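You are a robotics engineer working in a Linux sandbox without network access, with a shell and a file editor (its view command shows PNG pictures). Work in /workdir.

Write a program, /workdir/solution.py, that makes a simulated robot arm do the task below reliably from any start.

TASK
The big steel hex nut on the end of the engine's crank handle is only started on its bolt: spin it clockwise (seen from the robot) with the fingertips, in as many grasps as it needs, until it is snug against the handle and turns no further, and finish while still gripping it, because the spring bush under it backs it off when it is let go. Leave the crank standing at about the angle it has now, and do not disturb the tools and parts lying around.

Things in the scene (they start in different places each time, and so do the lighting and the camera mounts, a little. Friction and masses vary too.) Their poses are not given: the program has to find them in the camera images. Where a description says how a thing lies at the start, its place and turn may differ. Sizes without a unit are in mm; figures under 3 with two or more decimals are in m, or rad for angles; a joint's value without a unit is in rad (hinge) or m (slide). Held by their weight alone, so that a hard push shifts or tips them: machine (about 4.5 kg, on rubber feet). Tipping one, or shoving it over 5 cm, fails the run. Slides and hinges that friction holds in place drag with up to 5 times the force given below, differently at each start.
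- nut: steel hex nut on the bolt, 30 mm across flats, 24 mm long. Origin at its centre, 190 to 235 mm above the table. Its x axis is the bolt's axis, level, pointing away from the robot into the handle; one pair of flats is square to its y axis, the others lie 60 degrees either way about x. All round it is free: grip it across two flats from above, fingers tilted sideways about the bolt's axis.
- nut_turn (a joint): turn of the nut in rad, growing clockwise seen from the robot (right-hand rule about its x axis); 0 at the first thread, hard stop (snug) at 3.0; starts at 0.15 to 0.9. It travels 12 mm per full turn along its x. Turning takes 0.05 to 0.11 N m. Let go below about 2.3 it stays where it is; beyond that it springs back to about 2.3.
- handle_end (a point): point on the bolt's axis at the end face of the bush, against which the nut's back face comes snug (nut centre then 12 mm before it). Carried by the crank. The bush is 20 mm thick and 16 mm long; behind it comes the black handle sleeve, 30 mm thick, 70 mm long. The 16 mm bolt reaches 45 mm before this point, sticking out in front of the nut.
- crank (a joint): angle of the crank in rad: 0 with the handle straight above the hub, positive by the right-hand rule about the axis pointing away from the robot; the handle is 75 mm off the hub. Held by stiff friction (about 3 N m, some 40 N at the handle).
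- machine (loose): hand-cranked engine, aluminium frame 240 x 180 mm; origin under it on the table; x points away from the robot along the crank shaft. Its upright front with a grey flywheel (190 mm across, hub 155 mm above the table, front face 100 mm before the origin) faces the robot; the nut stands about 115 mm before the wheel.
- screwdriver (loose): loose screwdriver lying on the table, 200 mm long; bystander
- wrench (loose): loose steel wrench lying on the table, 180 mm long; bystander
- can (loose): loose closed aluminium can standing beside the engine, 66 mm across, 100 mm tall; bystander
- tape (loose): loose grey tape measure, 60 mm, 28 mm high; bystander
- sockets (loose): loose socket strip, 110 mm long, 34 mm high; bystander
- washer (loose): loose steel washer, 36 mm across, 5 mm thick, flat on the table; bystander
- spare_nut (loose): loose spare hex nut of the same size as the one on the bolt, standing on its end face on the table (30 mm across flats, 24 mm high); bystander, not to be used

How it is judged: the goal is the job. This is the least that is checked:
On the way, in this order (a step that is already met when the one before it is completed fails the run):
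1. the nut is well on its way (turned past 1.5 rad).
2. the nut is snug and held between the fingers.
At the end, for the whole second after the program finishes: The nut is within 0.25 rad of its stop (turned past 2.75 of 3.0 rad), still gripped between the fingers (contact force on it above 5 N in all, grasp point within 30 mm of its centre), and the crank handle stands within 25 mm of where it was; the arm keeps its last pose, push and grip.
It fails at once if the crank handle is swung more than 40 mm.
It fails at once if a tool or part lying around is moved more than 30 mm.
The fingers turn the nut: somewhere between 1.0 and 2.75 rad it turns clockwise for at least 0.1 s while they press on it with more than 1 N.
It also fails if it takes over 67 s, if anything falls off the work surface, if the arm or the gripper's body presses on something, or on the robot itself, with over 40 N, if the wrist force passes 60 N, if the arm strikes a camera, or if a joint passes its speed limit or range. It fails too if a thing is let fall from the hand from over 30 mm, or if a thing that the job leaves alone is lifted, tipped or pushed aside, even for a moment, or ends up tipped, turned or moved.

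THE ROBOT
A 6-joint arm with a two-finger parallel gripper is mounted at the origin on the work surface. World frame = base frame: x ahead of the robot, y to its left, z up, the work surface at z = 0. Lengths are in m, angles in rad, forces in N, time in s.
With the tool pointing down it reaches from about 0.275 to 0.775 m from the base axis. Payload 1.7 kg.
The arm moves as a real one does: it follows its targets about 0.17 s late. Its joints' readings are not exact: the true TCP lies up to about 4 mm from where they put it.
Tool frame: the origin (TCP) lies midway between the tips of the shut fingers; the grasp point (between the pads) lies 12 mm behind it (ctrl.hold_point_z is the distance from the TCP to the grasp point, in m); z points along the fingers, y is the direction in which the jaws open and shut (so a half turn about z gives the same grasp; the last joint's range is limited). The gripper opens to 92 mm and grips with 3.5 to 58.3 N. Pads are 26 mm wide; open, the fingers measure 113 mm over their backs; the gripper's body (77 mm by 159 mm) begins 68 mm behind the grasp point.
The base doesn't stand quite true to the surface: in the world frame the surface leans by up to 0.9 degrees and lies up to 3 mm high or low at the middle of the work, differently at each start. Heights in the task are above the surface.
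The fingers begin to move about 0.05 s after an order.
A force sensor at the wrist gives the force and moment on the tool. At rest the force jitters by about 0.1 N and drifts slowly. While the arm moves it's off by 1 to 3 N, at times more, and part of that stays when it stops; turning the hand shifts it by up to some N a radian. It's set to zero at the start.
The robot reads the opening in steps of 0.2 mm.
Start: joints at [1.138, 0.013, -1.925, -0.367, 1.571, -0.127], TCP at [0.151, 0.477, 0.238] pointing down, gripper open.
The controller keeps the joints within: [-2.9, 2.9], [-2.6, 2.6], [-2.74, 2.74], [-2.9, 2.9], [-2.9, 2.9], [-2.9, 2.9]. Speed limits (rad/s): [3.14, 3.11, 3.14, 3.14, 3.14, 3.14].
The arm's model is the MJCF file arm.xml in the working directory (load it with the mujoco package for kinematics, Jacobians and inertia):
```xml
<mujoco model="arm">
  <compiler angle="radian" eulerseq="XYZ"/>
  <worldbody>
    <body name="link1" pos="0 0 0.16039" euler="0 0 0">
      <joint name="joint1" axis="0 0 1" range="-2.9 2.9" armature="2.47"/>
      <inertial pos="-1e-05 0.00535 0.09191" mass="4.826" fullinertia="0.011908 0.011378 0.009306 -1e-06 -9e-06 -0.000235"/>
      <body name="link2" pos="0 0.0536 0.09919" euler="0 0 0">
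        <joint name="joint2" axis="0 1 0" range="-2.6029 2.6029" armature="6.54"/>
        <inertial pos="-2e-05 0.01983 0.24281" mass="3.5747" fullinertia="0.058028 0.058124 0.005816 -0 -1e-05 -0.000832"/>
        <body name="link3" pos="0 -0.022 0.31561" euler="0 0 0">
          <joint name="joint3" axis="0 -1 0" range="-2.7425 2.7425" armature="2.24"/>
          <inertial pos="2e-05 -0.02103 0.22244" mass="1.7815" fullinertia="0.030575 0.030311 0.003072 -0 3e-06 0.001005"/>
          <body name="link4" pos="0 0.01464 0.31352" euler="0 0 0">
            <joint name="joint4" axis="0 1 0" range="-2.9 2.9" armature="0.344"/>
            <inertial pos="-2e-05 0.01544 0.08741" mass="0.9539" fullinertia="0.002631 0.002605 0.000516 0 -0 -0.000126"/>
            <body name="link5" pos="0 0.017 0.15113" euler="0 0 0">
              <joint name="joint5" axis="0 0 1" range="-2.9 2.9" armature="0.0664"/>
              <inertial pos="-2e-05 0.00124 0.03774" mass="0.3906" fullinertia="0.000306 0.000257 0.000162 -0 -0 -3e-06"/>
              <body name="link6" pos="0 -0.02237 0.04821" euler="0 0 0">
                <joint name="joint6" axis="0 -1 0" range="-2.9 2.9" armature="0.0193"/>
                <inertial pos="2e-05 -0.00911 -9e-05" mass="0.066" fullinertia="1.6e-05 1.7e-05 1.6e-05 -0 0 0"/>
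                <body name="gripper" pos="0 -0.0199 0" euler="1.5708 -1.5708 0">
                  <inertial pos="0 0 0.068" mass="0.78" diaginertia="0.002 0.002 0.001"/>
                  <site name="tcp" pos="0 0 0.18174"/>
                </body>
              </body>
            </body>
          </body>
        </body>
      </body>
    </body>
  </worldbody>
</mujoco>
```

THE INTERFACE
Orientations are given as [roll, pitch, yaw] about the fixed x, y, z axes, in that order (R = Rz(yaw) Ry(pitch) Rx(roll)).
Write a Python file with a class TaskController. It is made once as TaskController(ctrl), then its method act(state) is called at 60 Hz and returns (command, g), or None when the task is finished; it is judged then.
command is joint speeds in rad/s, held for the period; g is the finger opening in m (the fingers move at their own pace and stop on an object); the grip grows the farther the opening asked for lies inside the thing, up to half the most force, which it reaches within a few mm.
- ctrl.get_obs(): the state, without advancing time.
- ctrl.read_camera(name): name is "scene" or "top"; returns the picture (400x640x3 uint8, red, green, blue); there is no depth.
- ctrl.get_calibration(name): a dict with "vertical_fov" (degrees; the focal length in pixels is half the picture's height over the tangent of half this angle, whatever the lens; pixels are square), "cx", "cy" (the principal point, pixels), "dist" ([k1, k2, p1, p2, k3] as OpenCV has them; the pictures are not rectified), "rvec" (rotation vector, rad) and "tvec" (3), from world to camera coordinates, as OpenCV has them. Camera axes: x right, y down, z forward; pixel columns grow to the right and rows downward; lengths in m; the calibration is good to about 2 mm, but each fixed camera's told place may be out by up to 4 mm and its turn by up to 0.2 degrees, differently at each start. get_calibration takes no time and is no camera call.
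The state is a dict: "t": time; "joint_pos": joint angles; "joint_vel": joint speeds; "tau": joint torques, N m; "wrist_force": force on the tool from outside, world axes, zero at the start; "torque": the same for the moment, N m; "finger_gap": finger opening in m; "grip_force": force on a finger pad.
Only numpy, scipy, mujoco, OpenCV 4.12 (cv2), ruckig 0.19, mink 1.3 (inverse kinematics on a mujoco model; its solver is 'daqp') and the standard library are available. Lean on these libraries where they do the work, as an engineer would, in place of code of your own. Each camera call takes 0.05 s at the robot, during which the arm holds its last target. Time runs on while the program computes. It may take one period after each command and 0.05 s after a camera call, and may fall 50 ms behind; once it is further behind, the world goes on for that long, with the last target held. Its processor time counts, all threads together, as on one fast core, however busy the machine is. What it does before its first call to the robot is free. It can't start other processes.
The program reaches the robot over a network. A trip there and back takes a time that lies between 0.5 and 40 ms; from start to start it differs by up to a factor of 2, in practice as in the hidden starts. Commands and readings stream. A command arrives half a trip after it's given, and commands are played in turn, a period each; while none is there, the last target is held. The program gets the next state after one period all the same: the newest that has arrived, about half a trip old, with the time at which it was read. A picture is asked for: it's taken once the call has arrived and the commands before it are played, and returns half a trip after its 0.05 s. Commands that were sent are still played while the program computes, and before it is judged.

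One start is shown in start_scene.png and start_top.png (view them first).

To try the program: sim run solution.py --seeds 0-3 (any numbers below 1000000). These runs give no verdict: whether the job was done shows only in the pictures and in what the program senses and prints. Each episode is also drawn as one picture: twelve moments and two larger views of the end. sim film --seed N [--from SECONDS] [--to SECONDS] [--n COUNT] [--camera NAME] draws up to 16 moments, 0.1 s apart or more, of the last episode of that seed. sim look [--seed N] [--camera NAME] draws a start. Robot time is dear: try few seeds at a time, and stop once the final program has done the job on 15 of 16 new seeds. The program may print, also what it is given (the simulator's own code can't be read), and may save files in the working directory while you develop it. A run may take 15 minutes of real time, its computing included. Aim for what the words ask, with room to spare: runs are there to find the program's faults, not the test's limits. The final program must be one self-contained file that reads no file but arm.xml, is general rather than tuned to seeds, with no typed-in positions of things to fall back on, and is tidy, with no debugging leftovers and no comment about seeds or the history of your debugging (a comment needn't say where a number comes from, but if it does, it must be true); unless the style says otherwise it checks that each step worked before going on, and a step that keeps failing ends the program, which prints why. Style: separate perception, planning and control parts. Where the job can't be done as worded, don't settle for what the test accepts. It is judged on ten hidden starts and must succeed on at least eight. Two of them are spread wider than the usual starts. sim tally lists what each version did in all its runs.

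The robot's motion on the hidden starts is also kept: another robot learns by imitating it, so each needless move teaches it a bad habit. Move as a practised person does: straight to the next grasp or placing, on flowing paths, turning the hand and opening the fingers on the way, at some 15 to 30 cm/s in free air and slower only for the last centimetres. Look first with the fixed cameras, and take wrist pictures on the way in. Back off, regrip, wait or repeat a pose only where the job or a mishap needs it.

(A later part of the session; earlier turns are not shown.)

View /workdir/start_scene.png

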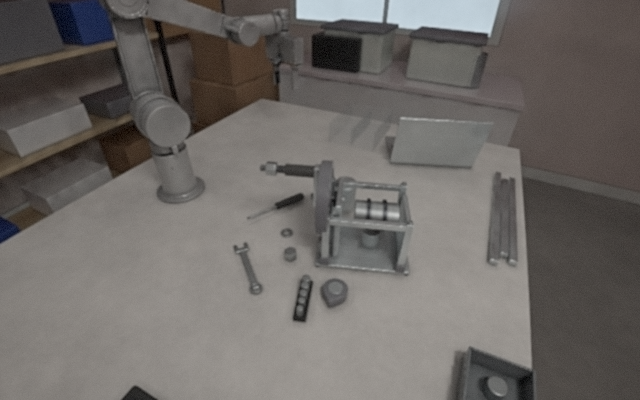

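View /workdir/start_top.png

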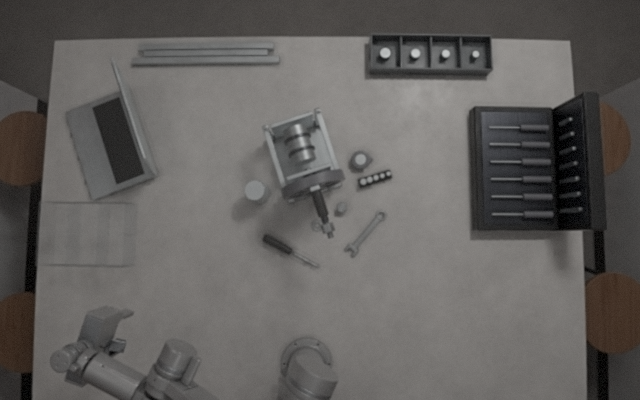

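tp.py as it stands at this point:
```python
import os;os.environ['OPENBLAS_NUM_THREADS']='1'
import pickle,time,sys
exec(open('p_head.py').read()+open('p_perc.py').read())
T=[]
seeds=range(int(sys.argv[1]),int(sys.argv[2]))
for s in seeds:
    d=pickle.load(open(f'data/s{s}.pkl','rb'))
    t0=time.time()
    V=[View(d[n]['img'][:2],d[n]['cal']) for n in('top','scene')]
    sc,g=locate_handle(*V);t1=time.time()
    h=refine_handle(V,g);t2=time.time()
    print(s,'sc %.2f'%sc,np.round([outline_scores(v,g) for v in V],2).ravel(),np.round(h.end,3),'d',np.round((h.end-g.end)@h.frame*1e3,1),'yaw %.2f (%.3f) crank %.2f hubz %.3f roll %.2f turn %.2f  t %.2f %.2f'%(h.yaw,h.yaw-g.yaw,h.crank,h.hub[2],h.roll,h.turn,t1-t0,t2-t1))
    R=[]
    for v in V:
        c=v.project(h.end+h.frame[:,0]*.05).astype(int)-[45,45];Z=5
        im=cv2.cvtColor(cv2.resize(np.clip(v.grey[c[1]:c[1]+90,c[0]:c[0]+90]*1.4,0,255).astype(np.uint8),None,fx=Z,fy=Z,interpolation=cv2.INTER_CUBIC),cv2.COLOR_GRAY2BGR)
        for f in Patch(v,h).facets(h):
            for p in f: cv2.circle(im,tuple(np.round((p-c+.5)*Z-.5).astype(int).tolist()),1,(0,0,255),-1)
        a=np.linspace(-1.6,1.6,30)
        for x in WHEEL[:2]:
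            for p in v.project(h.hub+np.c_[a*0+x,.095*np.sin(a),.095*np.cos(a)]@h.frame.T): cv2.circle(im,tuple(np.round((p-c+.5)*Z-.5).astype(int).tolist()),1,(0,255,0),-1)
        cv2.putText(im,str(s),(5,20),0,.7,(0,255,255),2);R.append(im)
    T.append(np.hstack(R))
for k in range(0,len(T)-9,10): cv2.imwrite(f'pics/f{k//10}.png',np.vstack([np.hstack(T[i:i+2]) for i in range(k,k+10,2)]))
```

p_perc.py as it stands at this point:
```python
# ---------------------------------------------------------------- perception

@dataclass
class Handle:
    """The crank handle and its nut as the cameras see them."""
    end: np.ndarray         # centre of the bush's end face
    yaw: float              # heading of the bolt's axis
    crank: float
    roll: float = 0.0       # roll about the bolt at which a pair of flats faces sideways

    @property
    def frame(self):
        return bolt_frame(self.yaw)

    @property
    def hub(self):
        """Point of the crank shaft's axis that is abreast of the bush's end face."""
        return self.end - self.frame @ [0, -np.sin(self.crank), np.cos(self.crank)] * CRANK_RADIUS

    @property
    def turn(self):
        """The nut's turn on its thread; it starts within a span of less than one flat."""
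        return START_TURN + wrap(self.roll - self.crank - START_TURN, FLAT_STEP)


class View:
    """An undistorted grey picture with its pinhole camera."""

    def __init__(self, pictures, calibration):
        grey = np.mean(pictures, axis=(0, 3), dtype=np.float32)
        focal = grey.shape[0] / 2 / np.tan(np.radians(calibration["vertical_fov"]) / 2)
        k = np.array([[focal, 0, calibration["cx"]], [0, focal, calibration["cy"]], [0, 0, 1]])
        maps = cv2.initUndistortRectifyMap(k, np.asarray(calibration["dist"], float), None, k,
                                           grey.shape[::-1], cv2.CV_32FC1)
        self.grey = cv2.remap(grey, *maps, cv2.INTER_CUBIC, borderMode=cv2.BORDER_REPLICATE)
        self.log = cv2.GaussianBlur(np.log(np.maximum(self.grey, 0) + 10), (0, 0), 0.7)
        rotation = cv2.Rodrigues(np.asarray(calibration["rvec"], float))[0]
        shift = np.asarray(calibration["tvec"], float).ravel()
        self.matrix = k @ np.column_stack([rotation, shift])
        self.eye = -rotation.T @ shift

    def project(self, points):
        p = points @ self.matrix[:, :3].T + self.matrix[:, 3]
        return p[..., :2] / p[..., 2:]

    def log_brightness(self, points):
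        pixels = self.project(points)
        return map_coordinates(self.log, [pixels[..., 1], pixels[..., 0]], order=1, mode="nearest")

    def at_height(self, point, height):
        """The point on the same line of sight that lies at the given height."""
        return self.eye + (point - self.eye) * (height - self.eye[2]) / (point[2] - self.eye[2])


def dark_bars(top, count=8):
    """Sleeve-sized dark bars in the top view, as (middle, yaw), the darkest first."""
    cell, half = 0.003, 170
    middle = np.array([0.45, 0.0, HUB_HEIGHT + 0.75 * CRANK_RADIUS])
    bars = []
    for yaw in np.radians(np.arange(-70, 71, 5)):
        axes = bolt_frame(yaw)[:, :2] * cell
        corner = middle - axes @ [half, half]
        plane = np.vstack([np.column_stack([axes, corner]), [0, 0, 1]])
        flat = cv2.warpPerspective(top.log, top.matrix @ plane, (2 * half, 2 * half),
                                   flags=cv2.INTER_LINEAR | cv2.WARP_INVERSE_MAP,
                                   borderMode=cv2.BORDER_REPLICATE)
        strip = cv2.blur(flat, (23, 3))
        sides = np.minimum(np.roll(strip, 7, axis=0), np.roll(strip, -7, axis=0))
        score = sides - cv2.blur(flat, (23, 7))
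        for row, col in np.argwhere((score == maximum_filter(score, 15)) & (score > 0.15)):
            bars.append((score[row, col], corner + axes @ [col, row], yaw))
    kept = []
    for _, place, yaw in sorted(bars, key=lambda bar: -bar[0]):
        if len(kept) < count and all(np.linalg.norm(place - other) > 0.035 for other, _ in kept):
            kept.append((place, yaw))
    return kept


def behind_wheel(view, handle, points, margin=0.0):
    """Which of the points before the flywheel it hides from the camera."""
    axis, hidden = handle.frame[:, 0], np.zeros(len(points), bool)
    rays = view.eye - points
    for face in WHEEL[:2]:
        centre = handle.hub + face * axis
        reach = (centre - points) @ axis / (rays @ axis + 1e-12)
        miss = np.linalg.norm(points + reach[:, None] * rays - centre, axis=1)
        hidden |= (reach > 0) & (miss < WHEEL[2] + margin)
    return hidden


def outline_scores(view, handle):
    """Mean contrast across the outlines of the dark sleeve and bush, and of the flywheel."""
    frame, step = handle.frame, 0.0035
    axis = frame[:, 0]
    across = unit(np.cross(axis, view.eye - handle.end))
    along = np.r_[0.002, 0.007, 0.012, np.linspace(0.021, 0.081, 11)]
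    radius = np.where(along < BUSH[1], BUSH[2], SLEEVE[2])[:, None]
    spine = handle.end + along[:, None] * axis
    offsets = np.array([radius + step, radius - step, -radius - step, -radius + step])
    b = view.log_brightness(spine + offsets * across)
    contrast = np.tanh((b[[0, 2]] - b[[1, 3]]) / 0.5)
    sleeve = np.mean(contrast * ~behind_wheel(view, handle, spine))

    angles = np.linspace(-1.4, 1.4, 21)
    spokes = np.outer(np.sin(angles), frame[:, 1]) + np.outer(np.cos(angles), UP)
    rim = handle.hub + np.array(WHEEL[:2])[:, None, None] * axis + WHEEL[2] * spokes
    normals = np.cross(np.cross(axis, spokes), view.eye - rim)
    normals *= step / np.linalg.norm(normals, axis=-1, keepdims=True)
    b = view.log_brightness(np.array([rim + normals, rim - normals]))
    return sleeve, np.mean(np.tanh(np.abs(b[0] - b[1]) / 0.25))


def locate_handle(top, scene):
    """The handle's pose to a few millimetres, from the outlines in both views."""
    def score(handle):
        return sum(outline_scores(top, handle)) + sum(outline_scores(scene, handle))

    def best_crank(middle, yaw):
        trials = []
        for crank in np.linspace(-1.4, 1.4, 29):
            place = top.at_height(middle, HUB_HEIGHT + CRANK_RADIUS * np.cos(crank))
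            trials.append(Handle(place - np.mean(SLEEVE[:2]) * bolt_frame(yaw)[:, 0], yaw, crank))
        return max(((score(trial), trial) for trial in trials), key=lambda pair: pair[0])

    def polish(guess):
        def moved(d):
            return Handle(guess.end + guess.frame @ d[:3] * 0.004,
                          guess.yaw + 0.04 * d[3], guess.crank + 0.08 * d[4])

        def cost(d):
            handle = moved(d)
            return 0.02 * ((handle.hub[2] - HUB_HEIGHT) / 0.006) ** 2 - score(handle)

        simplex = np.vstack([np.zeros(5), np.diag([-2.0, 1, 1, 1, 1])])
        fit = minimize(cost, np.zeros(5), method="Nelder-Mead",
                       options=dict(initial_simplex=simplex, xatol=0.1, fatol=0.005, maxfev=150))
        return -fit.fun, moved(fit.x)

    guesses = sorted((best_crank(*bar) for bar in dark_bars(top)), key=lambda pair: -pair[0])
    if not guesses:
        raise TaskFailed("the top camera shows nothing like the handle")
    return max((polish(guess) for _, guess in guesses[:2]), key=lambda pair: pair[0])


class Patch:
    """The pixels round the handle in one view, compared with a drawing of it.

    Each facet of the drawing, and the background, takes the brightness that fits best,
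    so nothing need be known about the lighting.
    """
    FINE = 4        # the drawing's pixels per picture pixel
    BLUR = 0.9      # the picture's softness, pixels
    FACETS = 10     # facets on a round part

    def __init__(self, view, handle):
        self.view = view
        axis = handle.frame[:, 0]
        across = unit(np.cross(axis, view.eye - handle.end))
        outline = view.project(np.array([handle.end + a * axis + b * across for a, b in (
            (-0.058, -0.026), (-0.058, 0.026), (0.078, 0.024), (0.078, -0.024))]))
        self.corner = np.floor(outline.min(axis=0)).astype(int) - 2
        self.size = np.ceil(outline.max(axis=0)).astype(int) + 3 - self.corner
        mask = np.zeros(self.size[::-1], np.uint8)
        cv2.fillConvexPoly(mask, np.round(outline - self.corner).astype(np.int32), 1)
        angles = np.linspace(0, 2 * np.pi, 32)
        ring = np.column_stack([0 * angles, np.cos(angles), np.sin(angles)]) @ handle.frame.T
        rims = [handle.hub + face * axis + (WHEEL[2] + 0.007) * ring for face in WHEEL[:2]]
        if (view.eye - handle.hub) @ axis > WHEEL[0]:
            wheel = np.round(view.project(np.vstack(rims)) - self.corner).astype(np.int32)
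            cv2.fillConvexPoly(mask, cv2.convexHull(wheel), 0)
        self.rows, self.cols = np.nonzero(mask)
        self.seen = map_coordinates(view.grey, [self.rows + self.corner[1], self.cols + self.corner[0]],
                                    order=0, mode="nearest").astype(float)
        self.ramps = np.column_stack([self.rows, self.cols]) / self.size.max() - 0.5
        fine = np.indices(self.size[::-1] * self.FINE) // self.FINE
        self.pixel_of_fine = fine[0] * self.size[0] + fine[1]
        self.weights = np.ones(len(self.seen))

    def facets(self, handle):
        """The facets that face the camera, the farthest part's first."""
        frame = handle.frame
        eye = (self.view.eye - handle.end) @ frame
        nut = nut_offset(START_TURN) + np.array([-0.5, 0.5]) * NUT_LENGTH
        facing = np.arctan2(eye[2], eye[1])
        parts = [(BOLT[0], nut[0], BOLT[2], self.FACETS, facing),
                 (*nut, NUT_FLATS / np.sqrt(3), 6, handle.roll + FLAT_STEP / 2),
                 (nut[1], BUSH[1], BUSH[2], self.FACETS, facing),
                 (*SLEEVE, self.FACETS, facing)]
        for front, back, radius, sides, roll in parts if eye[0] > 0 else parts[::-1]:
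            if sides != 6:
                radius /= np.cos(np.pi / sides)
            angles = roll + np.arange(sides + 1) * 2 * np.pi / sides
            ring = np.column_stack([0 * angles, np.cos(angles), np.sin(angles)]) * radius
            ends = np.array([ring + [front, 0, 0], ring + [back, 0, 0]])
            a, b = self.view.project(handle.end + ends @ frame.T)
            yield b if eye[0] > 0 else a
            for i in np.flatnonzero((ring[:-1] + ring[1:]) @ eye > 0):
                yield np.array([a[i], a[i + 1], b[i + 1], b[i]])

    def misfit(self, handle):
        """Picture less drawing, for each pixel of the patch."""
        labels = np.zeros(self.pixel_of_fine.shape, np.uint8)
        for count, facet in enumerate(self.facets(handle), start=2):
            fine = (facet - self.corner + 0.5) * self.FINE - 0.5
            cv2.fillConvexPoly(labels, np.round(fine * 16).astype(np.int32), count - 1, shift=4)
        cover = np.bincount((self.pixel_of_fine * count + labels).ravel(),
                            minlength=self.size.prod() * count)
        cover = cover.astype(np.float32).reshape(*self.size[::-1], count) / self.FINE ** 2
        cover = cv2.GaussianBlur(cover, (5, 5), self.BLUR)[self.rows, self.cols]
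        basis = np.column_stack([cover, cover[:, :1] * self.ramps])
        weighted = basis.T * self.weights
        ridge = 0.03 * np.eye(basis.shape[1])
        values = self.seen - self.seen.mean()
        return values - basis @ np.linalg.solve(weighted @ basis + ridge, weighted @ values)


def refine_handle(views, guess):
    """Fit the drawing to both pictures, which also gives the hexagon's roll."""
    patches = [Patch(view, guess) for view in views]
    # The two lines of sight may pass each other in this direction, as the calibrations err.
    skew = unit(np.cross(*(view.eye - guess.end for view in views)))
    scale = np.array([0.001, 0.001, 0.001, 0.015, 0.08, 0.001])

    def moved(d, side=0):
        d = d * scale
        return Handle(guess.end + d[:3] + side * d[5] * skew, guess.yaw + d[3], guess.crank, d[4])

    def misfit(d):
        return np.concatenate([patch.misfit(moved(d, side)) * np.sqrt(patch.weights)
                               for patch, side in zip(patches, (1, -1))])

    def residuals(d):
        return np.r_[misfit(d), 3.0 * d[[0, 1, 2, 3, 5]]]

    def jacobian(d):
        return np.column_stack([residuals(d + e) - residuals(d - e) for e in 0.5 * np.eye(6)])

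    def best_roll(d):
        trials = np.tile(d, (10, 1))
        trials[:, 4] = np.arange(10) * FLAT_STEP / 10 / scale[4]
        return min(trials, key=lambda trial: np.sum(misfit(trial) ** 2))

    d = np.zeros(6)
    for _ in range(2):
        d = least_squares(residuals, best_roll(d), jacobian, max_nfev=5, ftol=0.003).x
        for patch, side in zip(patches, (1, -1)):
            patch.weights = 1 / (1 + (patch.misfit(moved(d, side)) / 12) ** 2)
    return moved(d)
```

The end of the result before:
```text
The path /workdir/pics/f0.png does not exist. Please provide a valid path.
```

```bash
cd /workdir; python tp.py 0 10 >/dev/null; python - <<'E'
import pickle
exec(open('p_head.py').read()+open('p_perc.py').read())
for s in (14,15):
    d=pickle.load(open(f'data/s{s}.pkl','rb'))
    V=[View(d[n]['img'][:2],d[n]['cal']) for n in('top','scene')]
    for p,y in dark_bars(V[0],25): print(s,p.round(3),round(y,2),V[0].project(p).round())
E
```

View /workdir/pics/f0.png

```text
14 [-0.104  0.414  0.211] 0.17 [129. 430.]
14 [ 0.575 -0.706  0.211] -0.61 [555. 178.]
14 [0.7   0.513 0.211] 0.09 [113. 122.]
14 [0.488 0.054 0.211] 0.44 [278. 203.]
14 [ 0.52  -0.705  0.211] -0.7 [555. 197.]
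14 [ 0.461 -0.706  0.211] -0.79 [556. 219.]
14 [-0.06   0.417  0.211] 0.0 [129. 412.]
14 [0.663 0.504 0.211] 0.0 [115. 135.]
14 [ 0.629 -0.461  0.211] 0.26 [466. 156.]
14 [0.583 0.474 0.211] -0.26 [125. 164.]
14 [ 0.447 -0.25   0.211] 0.96 [390. 220.]
14 [ 1.029 -0.134  0.211] -1.22 [350.  15.]
14 [ 0.621 -0.688  0.211] 1.05 [547. 161.]
14 [1.027 0.147 0.211] 1.22 [251.  13.]
14 [ 0.661 -0.176  0.211] -0.35 [363. 142.]
14 [ 0.966 -0.319  0.211] -1.13 [414.  38.]
14 [ 1.028 -0.061  0.211] -1.13 [324.  15.]
14 [1.026 0.049 0.211] 1.13 [285.  14.]
14 [ 0.914 -0.513  0.211] -0.09 [483.  58.]
14 [ 0.934 -0.24   0.211] 0.7 [387.  48.]
14 [ 0.48  -0.119  0.211] -0.35 [342. 207.]
14 [0.616 0.491 0.211] -0.09 [119. 152.]
14 [ 0.959 -0.191  0.211] 0.79 [369.  39.]
14 [0.977 0.016 0.211] -1.22 [296.  31.]
14 [ 1.025 -0.     0.211] -1.05 [303.  15.]
15 [ 0.581 -0.696  0.211] -0.61 [560. 176.]
15 [ 0.637 -0.69   0.211] -0.52 [556. 156.]
15 [ 0.906 -0.504  0.211] -0.09 [484.  62.]
15 [-0.095  0.407  0.211] 0.09 [142. 429.]
15 [-0.139  0.402  0.211] 0.17 [143. 447.]
15 [-0.052  0.408  0.211] 0.09 [143. 411.]
15 [ 0.703 -0.457  0.211] 0.26 [470. 132.]
15 [0.738 0.525 0.211] 0.09 [121. 115.]
15 [0.648 0.489 0.211] 0.0 [131. 147.]
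15 [ 0.907 -0.422  0.211] -0.09 [456.  62.]
15 [ 0.644 -0.457  0.211] 0.26 [471. 152.]
15 [0.473 0.282 0.211] 0.79 [202. 210.]
15 [0.615 0.476 0.211] -0.09 [135. 158.]
15 [ 0.929 -0.34   0.211] -0.09 [426.  54.]
15 [ 0.932 -0.238  0.211] 0.7 [391.  53.]
15 [0.474 0.158 0.211] -0.26 [247. 210.]
15 [-0.173  0.355  0.211] 0.26 [160. 462.]
15 [ 0.458 -0.692  0.211] 0.79 [560. 221.]
15 [ 0.528 -0.672  0.211] 0.87 [552. 195.]
15 [0.971 0.033 0.211] -1.22 [296.  39.]
15 [ 0.971 -0.002  0.211] -1.22 [308.  39.]
15 [0.656 0.062 0.211] -0.79 [284. 146.]
15 [ 0.738 -0.473  0.211] -0.61 [475. 119.]
15 [ 0.59  -0.464  0.211] 0.09 [474. 172.]
15 [-0.085  0.363  0.211] 0.26 [159. 425.]
```

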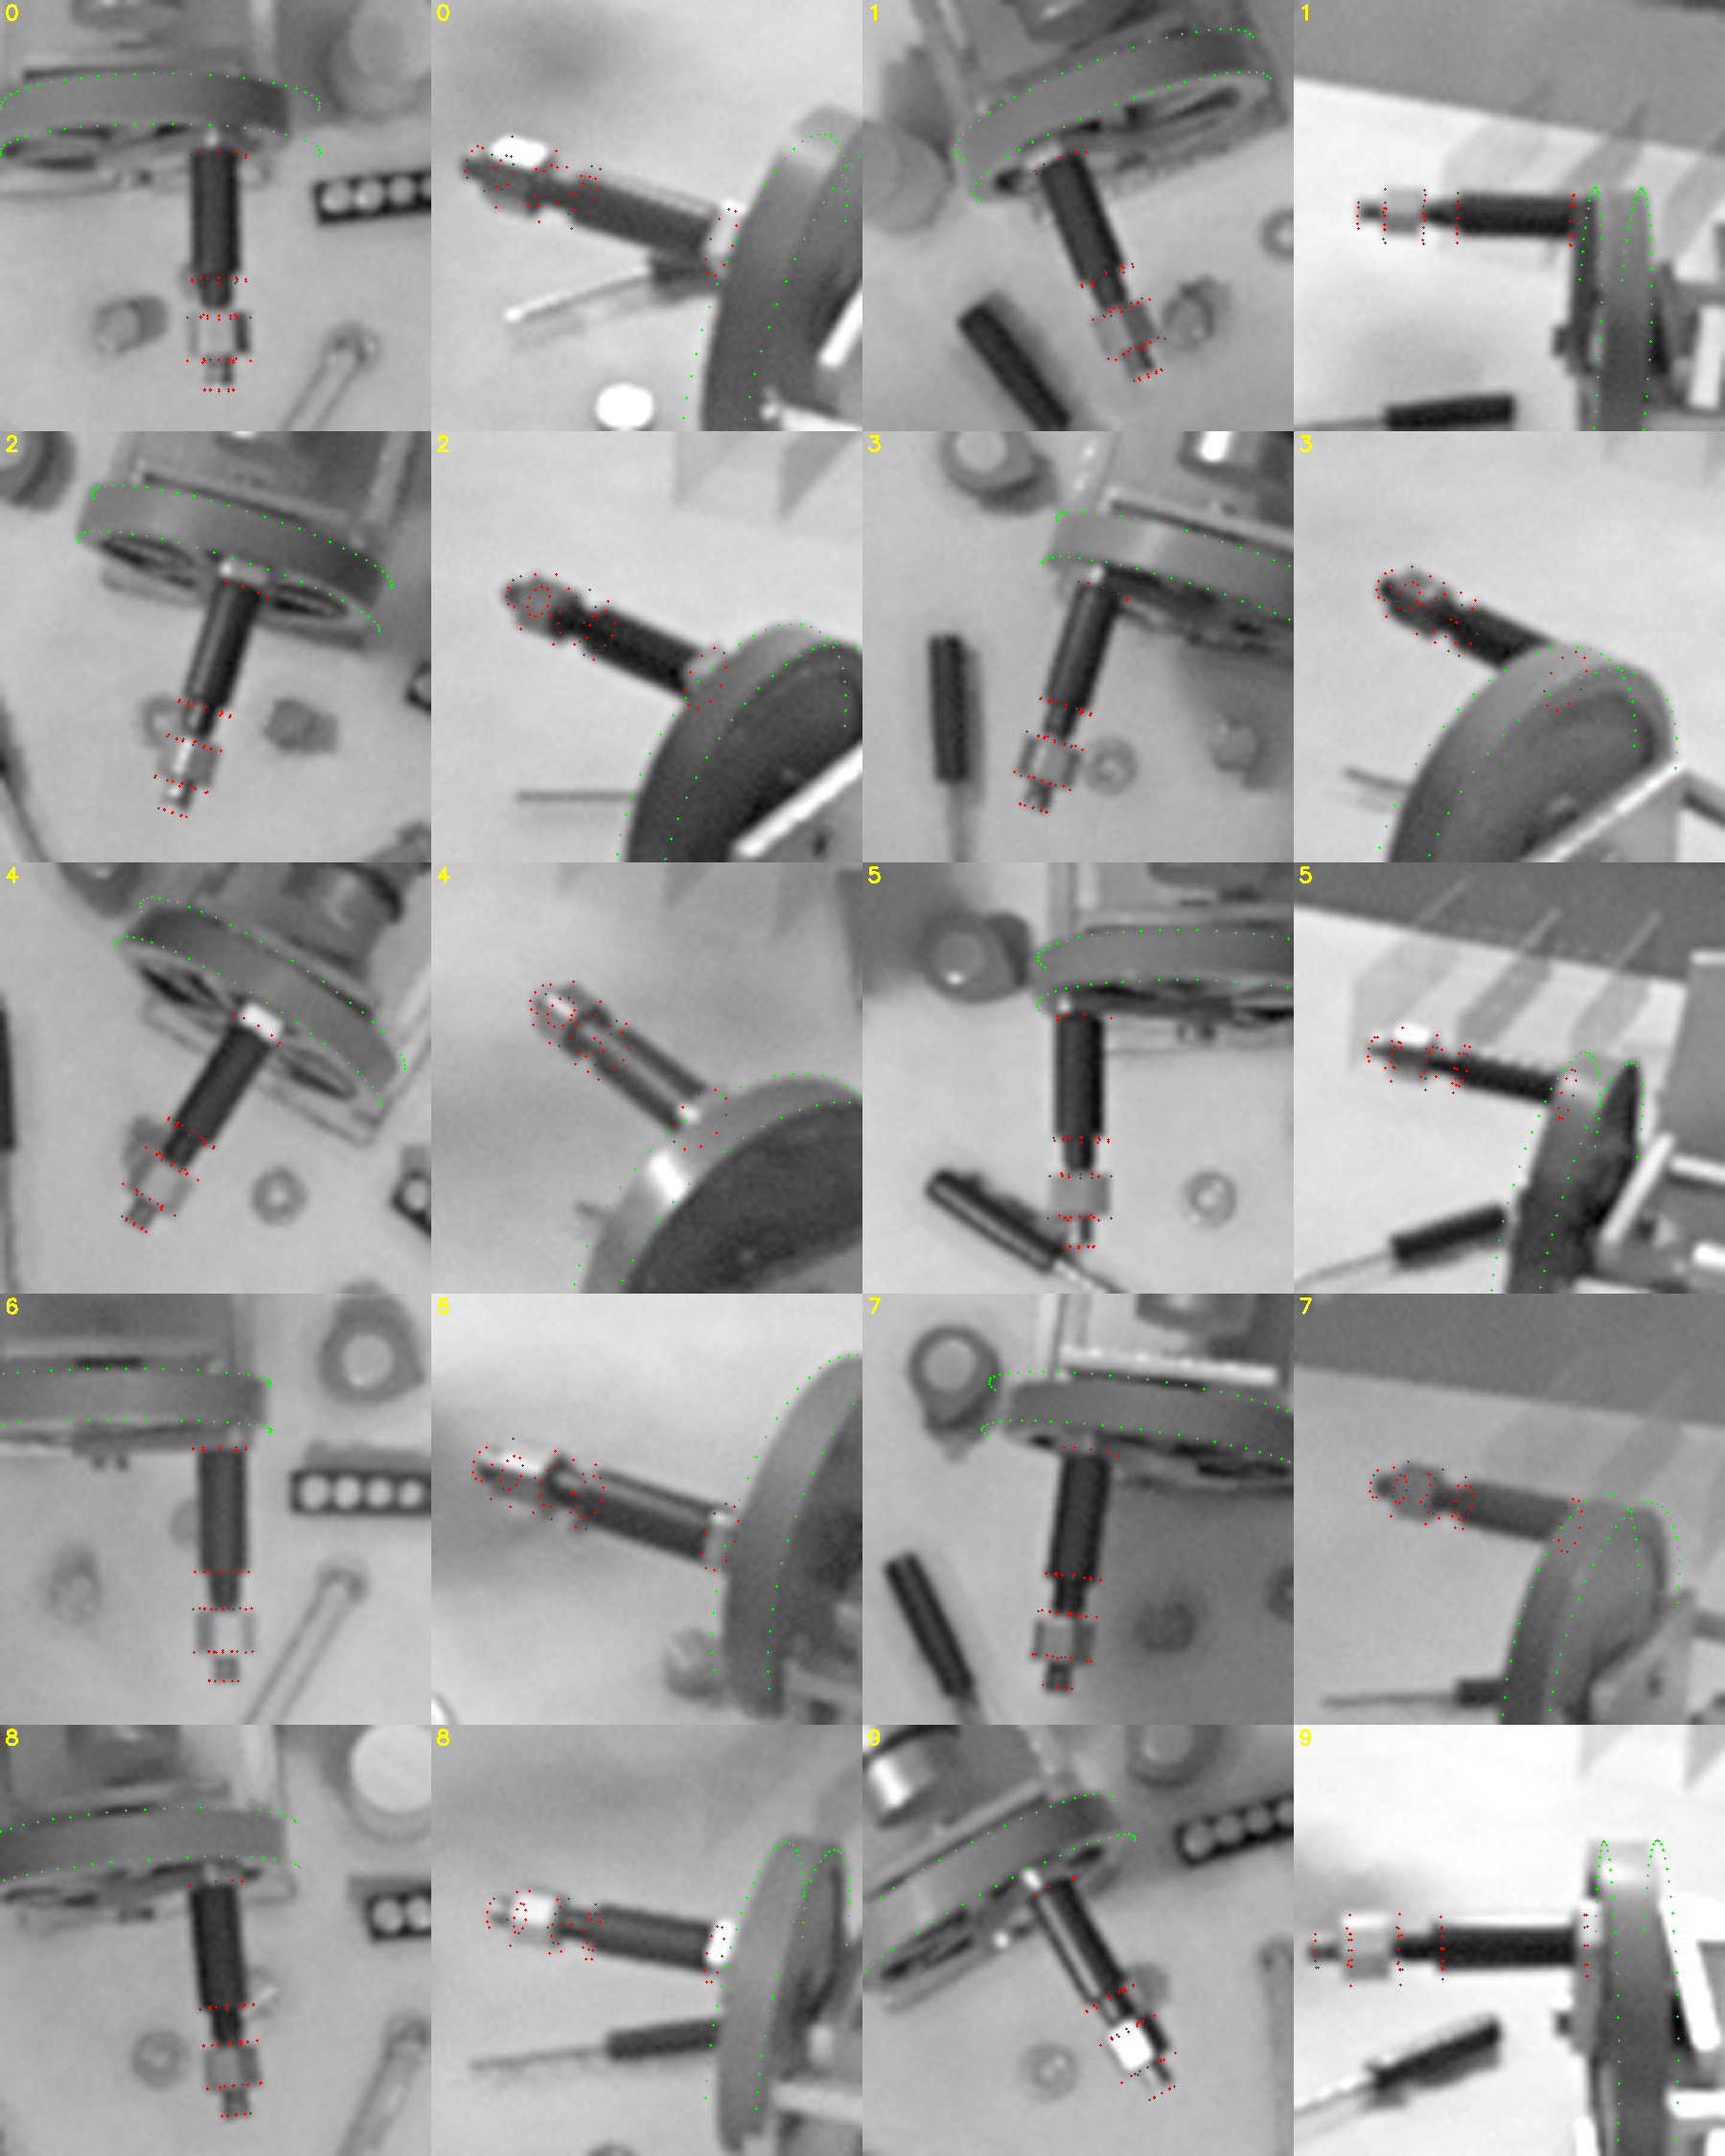

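```bash
cd /workdir; python - <<'E'
s=open('p_perc.py').read()
s=s.replace('''            bars.append((score[row, col], corner + axes @ [col, row], yaw))
''','''            place = corner + axes @ [col, row]
            if 0.28 < np.hypot(*place[:2]) < 0.8 and abs(place[1]) < min(place[0], 0.42):
                bars.append((score[row, col], place, yaw))
''').replace("score > 0.15","score > 0.05").replace("cell, half = 0.003, 170","cell, half = 0.003, 160").replace("[0.45, 0.0, HUB","[0.5, 0.0, HUB")
a=s.index("    angles = np.linspace(-1.4, 1.4, 21)");b=s.index("def locate_handle")
s=s[:a]+'''    angles = np.linspace(-1.6, 1.6, 25)
    spokes = np.outer(np.sin(angles), frame[:, 1]) + np.outer(np.cos(angles), UP)
    rim = handle.hub + np.array(WHEEL[:2])[:, None, None] * axis + WHEEL[2] * spokes
    normals = np.cross(np.cross(axis, spokes), view.eye - rim)
    normals *= step / np.linalg.norm(normals, axis=-1, keepdims=True)
    b = view.log_brightness(np.array([rim + normals, rim - normals]))
    rims = np.mean(np.tanh(np.abs(b[0] - b[1]) / 0.25))

    across = unit(np.cross(axis, view.eye - handle.hub))
    spine = handle.hub + np.linspace(WHEEL[0] + 0.004, WHEEL[1] - 0.004, 4)[:, None] * axis
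    radii = np.outer([1, -1], [WHEEL[2] + step, WHEEL[2] - step]).reshape(4, 1, 1)
    b = view.log_brightness(spine + radii * across)
    flanks = np.mean(np.tanh((b[[0, 2]] - b[[1, 3]]) / 0.4))
    return sleeve, rims + 0.5 * flanks


'''+s[b:]
a=s.index("    d = np.zeros(6)\n")
s=s[:a]+'''    d = np.zeros(6)
    for step in range(STEPS):
        if step in (0, 3):
            d = best_roll(d)
        d -= np.clip(np.linalg.lstsq(jacobian(d), residuals(d), rcond=None)[0], -3, 3)
        if step in (1, 3):
            for patch, side in zip(patches, (1, -1)):
                patch.weights = 1 / (1 + (patch.misfit(moved(d, side)) / 12) ** 2)
    DBG.update(patches=patches,hs=[moved(d,1),moved(d,-1)],d=d,cost=np.mean(misfit(d)**2))
    return moved(d)

DBG={};STEPS=7

'''
s=s.replace("        self.ramps =","        self.seen=100*(np.maximum(self.seen,0)/100)**self.GAMMA/self.GAMMA\n        self.ramps =").replace("    FACETS = 10","    GAMMA=1\n    FACETS = 10")
open('p_perc.py','w').write(s)
E
python tp.py 0 20
cat > tq.py <<'E'
import os;os.environ['OPENBLAS_NUM_THREADS']='1'
import pickle,time,sys
exec(open('p_head.py').read()+open('p_perc.py').read())
T=[]
for s in range(20):
    d=pickle.load(open(f'data/s{s}.pkl','rb'))
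    V=[View(d[n]['img'][:2],d[n]['cal']) for n in('top','scene')]
    sc,g=locate_handle(*V)
    o=[]
    for ga,bl in((2.2,.9),(1,.7),(1,1.1),(1,.9)):
        Patch.GAMMA=ga;Patch.BLUR=bl
        h=refine_handle(V,g);o.append('%5.1f r%.2f y%.3f sk%4.1f'%(DBG['cost'],h.roll%FLAT_STEP,h.yaw,DBG['d'][5]))
    print(s,' | '.join(o))
    R=[]
    for p,hh in zip(DBG['patches'],DBG['hs']):
        for k in (p.seen,p.seen-p.misfit(hh)):
            im=np.zeros((70,70),np.uint8);im[p.rows,p.cols]=np.clip(k*1.4,0,255);R.append(cv2.resize(im[:60,:60],None,fx=4,fy=4,interpolation=cv2.INTER_CUBIC))
    T.append(np.hstack(R))
cv2.imwrite('pics/q.png',np.vstack([np.hstack(T[i:i+2]) for i in range(0,14,2)]))
E
python tq.py
```

View /workdir/pics/q.png

```text
0 sc 2.90 [0.85 0.76 0.47 0.84] [ 0.498 -0.117  0.222] d [ 0.6 -0.2  1.3] yaw -0.03 (-0.059) crank 0.63 hubz 0.161 roll 0.51 turn 0.93  t 0.64 0.25
1 sc 2.91 [0.87 0.59 0.81 0.63] [0.457 0.188 0.22 ] d [ 2.4 -0.5  0.6] yaw 0.37 (-0.035) crank -0.51 hubz 0.155 roll 0.06 turn 0.57  t 0.58 0.23
2 sc 3.46 [0.78 0.78 0.86 1.05] [0.494 0.015 0.231] d [ 0.9 -1.   3.8] yaw -0.28 (-0.030) crank 0.20 hubz 0.158 roll 0.11 turn 0.95  t 0.55 0.26
3 sc 3.23 [0.85 0.78 0.58 1.02] [ 0.465 -0.014  0.202] d [ 1.9 -0.2 -2.6] yaw -0.27 (-0.012) crank -0.79 hubz 0.150 roll 0.62 turn 0.37  t 0.56 0.24
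4 sc 3.23 [0.86 0.6  0.7  1.1 ] [0.565 0.025 0.233] d [-1.8  0.9 -1.6] yaw -0.55 (-0.029) crank 0.19 hubz 0.159 roll 0.77 turn 0.58  t 0.69 0.28
5 sc 3.00 [0.94 0.54 0.56 0.96] [0.503 0.23  0.201] d [-0.9  0.3  0.3] yaw -0.00 (-0.037) crank -0.88 hubz 0.154 roll 0.61 turn 0.45  t 0.73 0.24
6 sc 3.14 [0.81 0.7  0.75 0.9 ] [ 0.416 -0.167  0.201] d [-0.7  1.7 -1.7] yaw 0.02 (-0.011) crank 0.93 hubz 0.156 roll 0.74 turn 0.85  t 0.70 0.28
7 sc 2.40 [0.87 0.64 0.66 0.23] [0.433 0.176 0.228] d [ 6.9  0.7 -1.5] yaw -0.13 (-0.035) crank 0.23 hubz 0.155 roll 0.58 turn 0.35  t 0.69 0.26
8 sc 3.21 [0.91 0.78 0.81 0.72] [0.456 0.053 0.206] d [ 0.4 -1.7 -1.2] yaw 0.13 (-0.009) crank 0.73 hubz 0.149 roll 0.09 turn 0.41  t 0.66 0.26
9 sc 2.38 [0.62 0.45 0.57 0.74] [ 0.48  -0.057  0.226] d [ 0.4  1.6 -2.2] yaw 0.54 (-0.074) crank -0.27 hubz 0.154 roll 0.88 turn 0.10  t 0.72 0.29
10 sc 2.96 [0.81 0.67 0.54 0.97] [ 0.49  -0.056  0.234] d [-2.5  2.9 -1.1] yaw -0.24 (0.024) crank 0.03 hubz 0.159 roll 0.61 turn 0.59  t 0.61 0.25
11 sc 3.35 [0.92 0.76 0.8  0.88] [0.459 0.155 0.205] d [ 0.6 -2.2 -1.6] yaw 0.09 (0.007) crank -0.71 hubz 0.148 roll 0.05 turn 0.76  t 0.55 0.21
12 sc 2.98 [0.84 0.68 0.77 0.69] [0.416 0.241 0.217] d [ 0.2 -1.1 -2.6] yaw 0.38 (0.025) crank -0.51 hubz 0.151 roll 0.10 turn 0.61  t 0.56 0.21
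13 sc 2.97 [0.83 0.73 0.62 0.79] [0.565 0.1   0.205] d [-1.5 -1.9  2. ] yaw -0.19 (-0.019) crank -0.88 hubz 0.157 roll 0.17 turn 0.01  t 0.57 0.22
14 sc 3.28 [0.72 0.97 0.8  0.8 ] [ 0.443 -0.107  0.224] d [ 0.8  0.4 -2.2] yaw -0.29 (-0.010) crank 0.27 hubz 0.152 roll 0.77 turn 0.50  t 0.60 0.23
15 sc 3.13 [0.65 0.8  0.81 0.87] [0.441 0.162 0.227] d [ 1.1 -0.6 -0.6] yaw -0.29 (-0.035) crank 0.15 hubz 0.152 roll 0.44 turn 0.29  t 0.60 0.21
16 sc 3.30 [0.8  0.74 0.87 0.9 ] [ 0.49  -0.075  0.229] d [ 0.5 -0.1 -2.4] yaw -0.03 (-0.029) crank 0.22 hubz 0.156 roll 0.22 turn 1.05  t 0.51 0.22
17 sc 3.35 [0.81 0.73 0.74 1.08] [ 0.475 -0.086  0.215] d [ 1.8 -0.3  0.9] yaw -0.06 (-0.013) crank -0.56 hubz 0.151 roll 0.91 turn 0.42  t 0.54 0.23
18 sc 2.82 [0.79 0.48 0.83 0.71] [0.48  0.07  0.198] d [ 1.7 -1.3 -2.3] yaw 0.03 (0.016) crank 0.92 hubz 0.153 roll 0.29 turn 0.41  t 0.58 0.23
19 sc 3.05 [0.77 0.74 0.52 1.02] [0.553 0.233 0.226] d [-1.7  0.5  0.5] yaw -0.61 (-0.028) crank -0.41 hubz 0.157 roll 0.31 turn 0.71  t 0.54 0.18
0  29.2 r0.45 y-0.010 sk 2.5 |  31.8 r0.52 y-0.028 sk 2.2 |  28.0 r0.52 y-0.026 sk 2.3 |  28.1 r0.51 y-0.026 sk 2.2
1  36.8 r0.03 y0.383 sk-0.8 |  30.8 r1.04 y0.382 sk-0.3 |  31.0 r0.05 y0.368 sk-0.5 |  32.1 r0.06 y0.372 sk-0.5
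2  33.4 r0.12 y-0.282 sk 1.8 |  37.9 r0.11 y-0.272 sk 0.7 |  34.1 r0.19 y-0.265 sk 0.3 |  32.2 r0.11 y-0.277 sk 1.1
3  21.1 r0.70 y-0.264 sk-0.3 |  25.0 r0.63 y-0.274 sk-0.1 |  23.5 r0.62 y-0.273 sk-0.6 |  28.9 r0.62 y-0.271 sk-0.3
4  27.5 r0.79 y-0.561 sk 0.5 |  30.7 r0.82 y-0.542 sk 1.5 |  30.7 r0.79 y-0.546 sk 0.3 |  30.9 r0.77 y-0.546 sk 1.3
5  43.5 r0.67 y-0.005 sk 0.0 |  38.8 r0.63 y-0.006 sk 0.2 |  43.6 r0.65 y0.008 sk 0.3 |  36.2 r0.61 y-0.002 sk-0.2
6  23.7 r0.71 y0.013 sk-0.5 |  30.0 r0.72 y0.021 sk-0.3 |  29.4 r0.71 y0.014 sk-0.9 |  29.3 r0.74 y0.016 sk-0.5
7  15.1 r0.41 y-0.086 sk-2.4 |  19.9 r0.50 y-0.108 sk-1.2 |  23.8 r0.59 y-0.122 sk-2.0 |  21.1 r0.58 y-0.125 sk-1.7
8  20.8 r0.13 y0.130 sk-1.4 |  24.0 r0.15 y0.115 sk-1.2 |  23.6 r0.06 y0.131 sk-1.1 |  21.4 r0.09 y0.134 sk-1.2
9  51.7 r0.89 y0.554 sk-3.5 |  51.5 r0.96 y0.532 sk-3.2 |  40.2 r0.99 y0.520 sk-6.0 |  40.7 r0.88 y0.541 sk-4.8
10  41.9 r0.54 y-0.280 sk-1.3 |  34.4 r0.62 y-0.260 sk-1.1 |  34.3 r0.65 y-0.258 sk-1.4 |  32.6 r0.61 y-0.240 sk-1.4
11  21.5 r0.08 y0.084 sk-0.0 |  28.1 r0.08 y0.078 sk-0.4 |  20.8 r0.06 y0.080 sk-0.3 |  22.3 r0.05 y0.087 sk-0.3
12  22.2 r0.12 y0.384 sk-0.8 |  26.7 r0.13 y0.377 sk-0.6 |  25.0 r0.09 y0.369 sk-0.7 |  25.4 r0.10 y0.376 sk-0.5
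13  25.5 r0.96 y-0.172 sk 1.5 |  25.8 r0.24 y-0.202 sk 1.8 |  26.6 r0.16 y-0.189 sk 1.8 |  24.5 r0.17 y-0.190 sk 1.3
14  15.7 r0.78 y-0.310 sk 0.5 |  20.4 r0.65 y-0.313 sk-0.1 |  21.4 r0.77 y-0.321 sk 1.2 |  23.6 r0.77 y-0.292 sk 0.9
15  15.5 r0.52 y-0.274 sk-0.2 |  18.4 r0.54 y-0.284 sk-0.5 |  19.4 r0.44 y-0.281 sk-0.7 |  19.9 r0.44 y-0.285 sk-0.5
16  36.6 r0.30 y-0.033 sk-3.1 |  35.9 r0.21 y-0.026 sk-2.7 |  27.3 r0.14 y-0.028 sk-1.8 |  33.4 r0.22 y-0.035 sk-2.3
17  33.3 r0.89 y-0.060 sk-1.1 |  25.6 r0.86 y-0.066 sk-1.1 |  32.9 r0.92 y-0.061 sk-1.8 |  31.7 r0.91 y-0.060 sk-1.4
18  18.9 r0.20 y0.034 sk-2.4 |  22.0 r0.46 y0.011 sk-2.2 |  22.1 r0.19 y0.030 sk-2.8 |  23.0 r0.29 y0.031 sk-2.5
19  28.9 r0.25 y-0.600 sk 1.6 |  33.5 r0.26 y-0.591 sk 0.4 |  34.5 r0.24 y-0.598 sk 0.7 |  36.4 r0.31 y-0.611 sk 1.3
```

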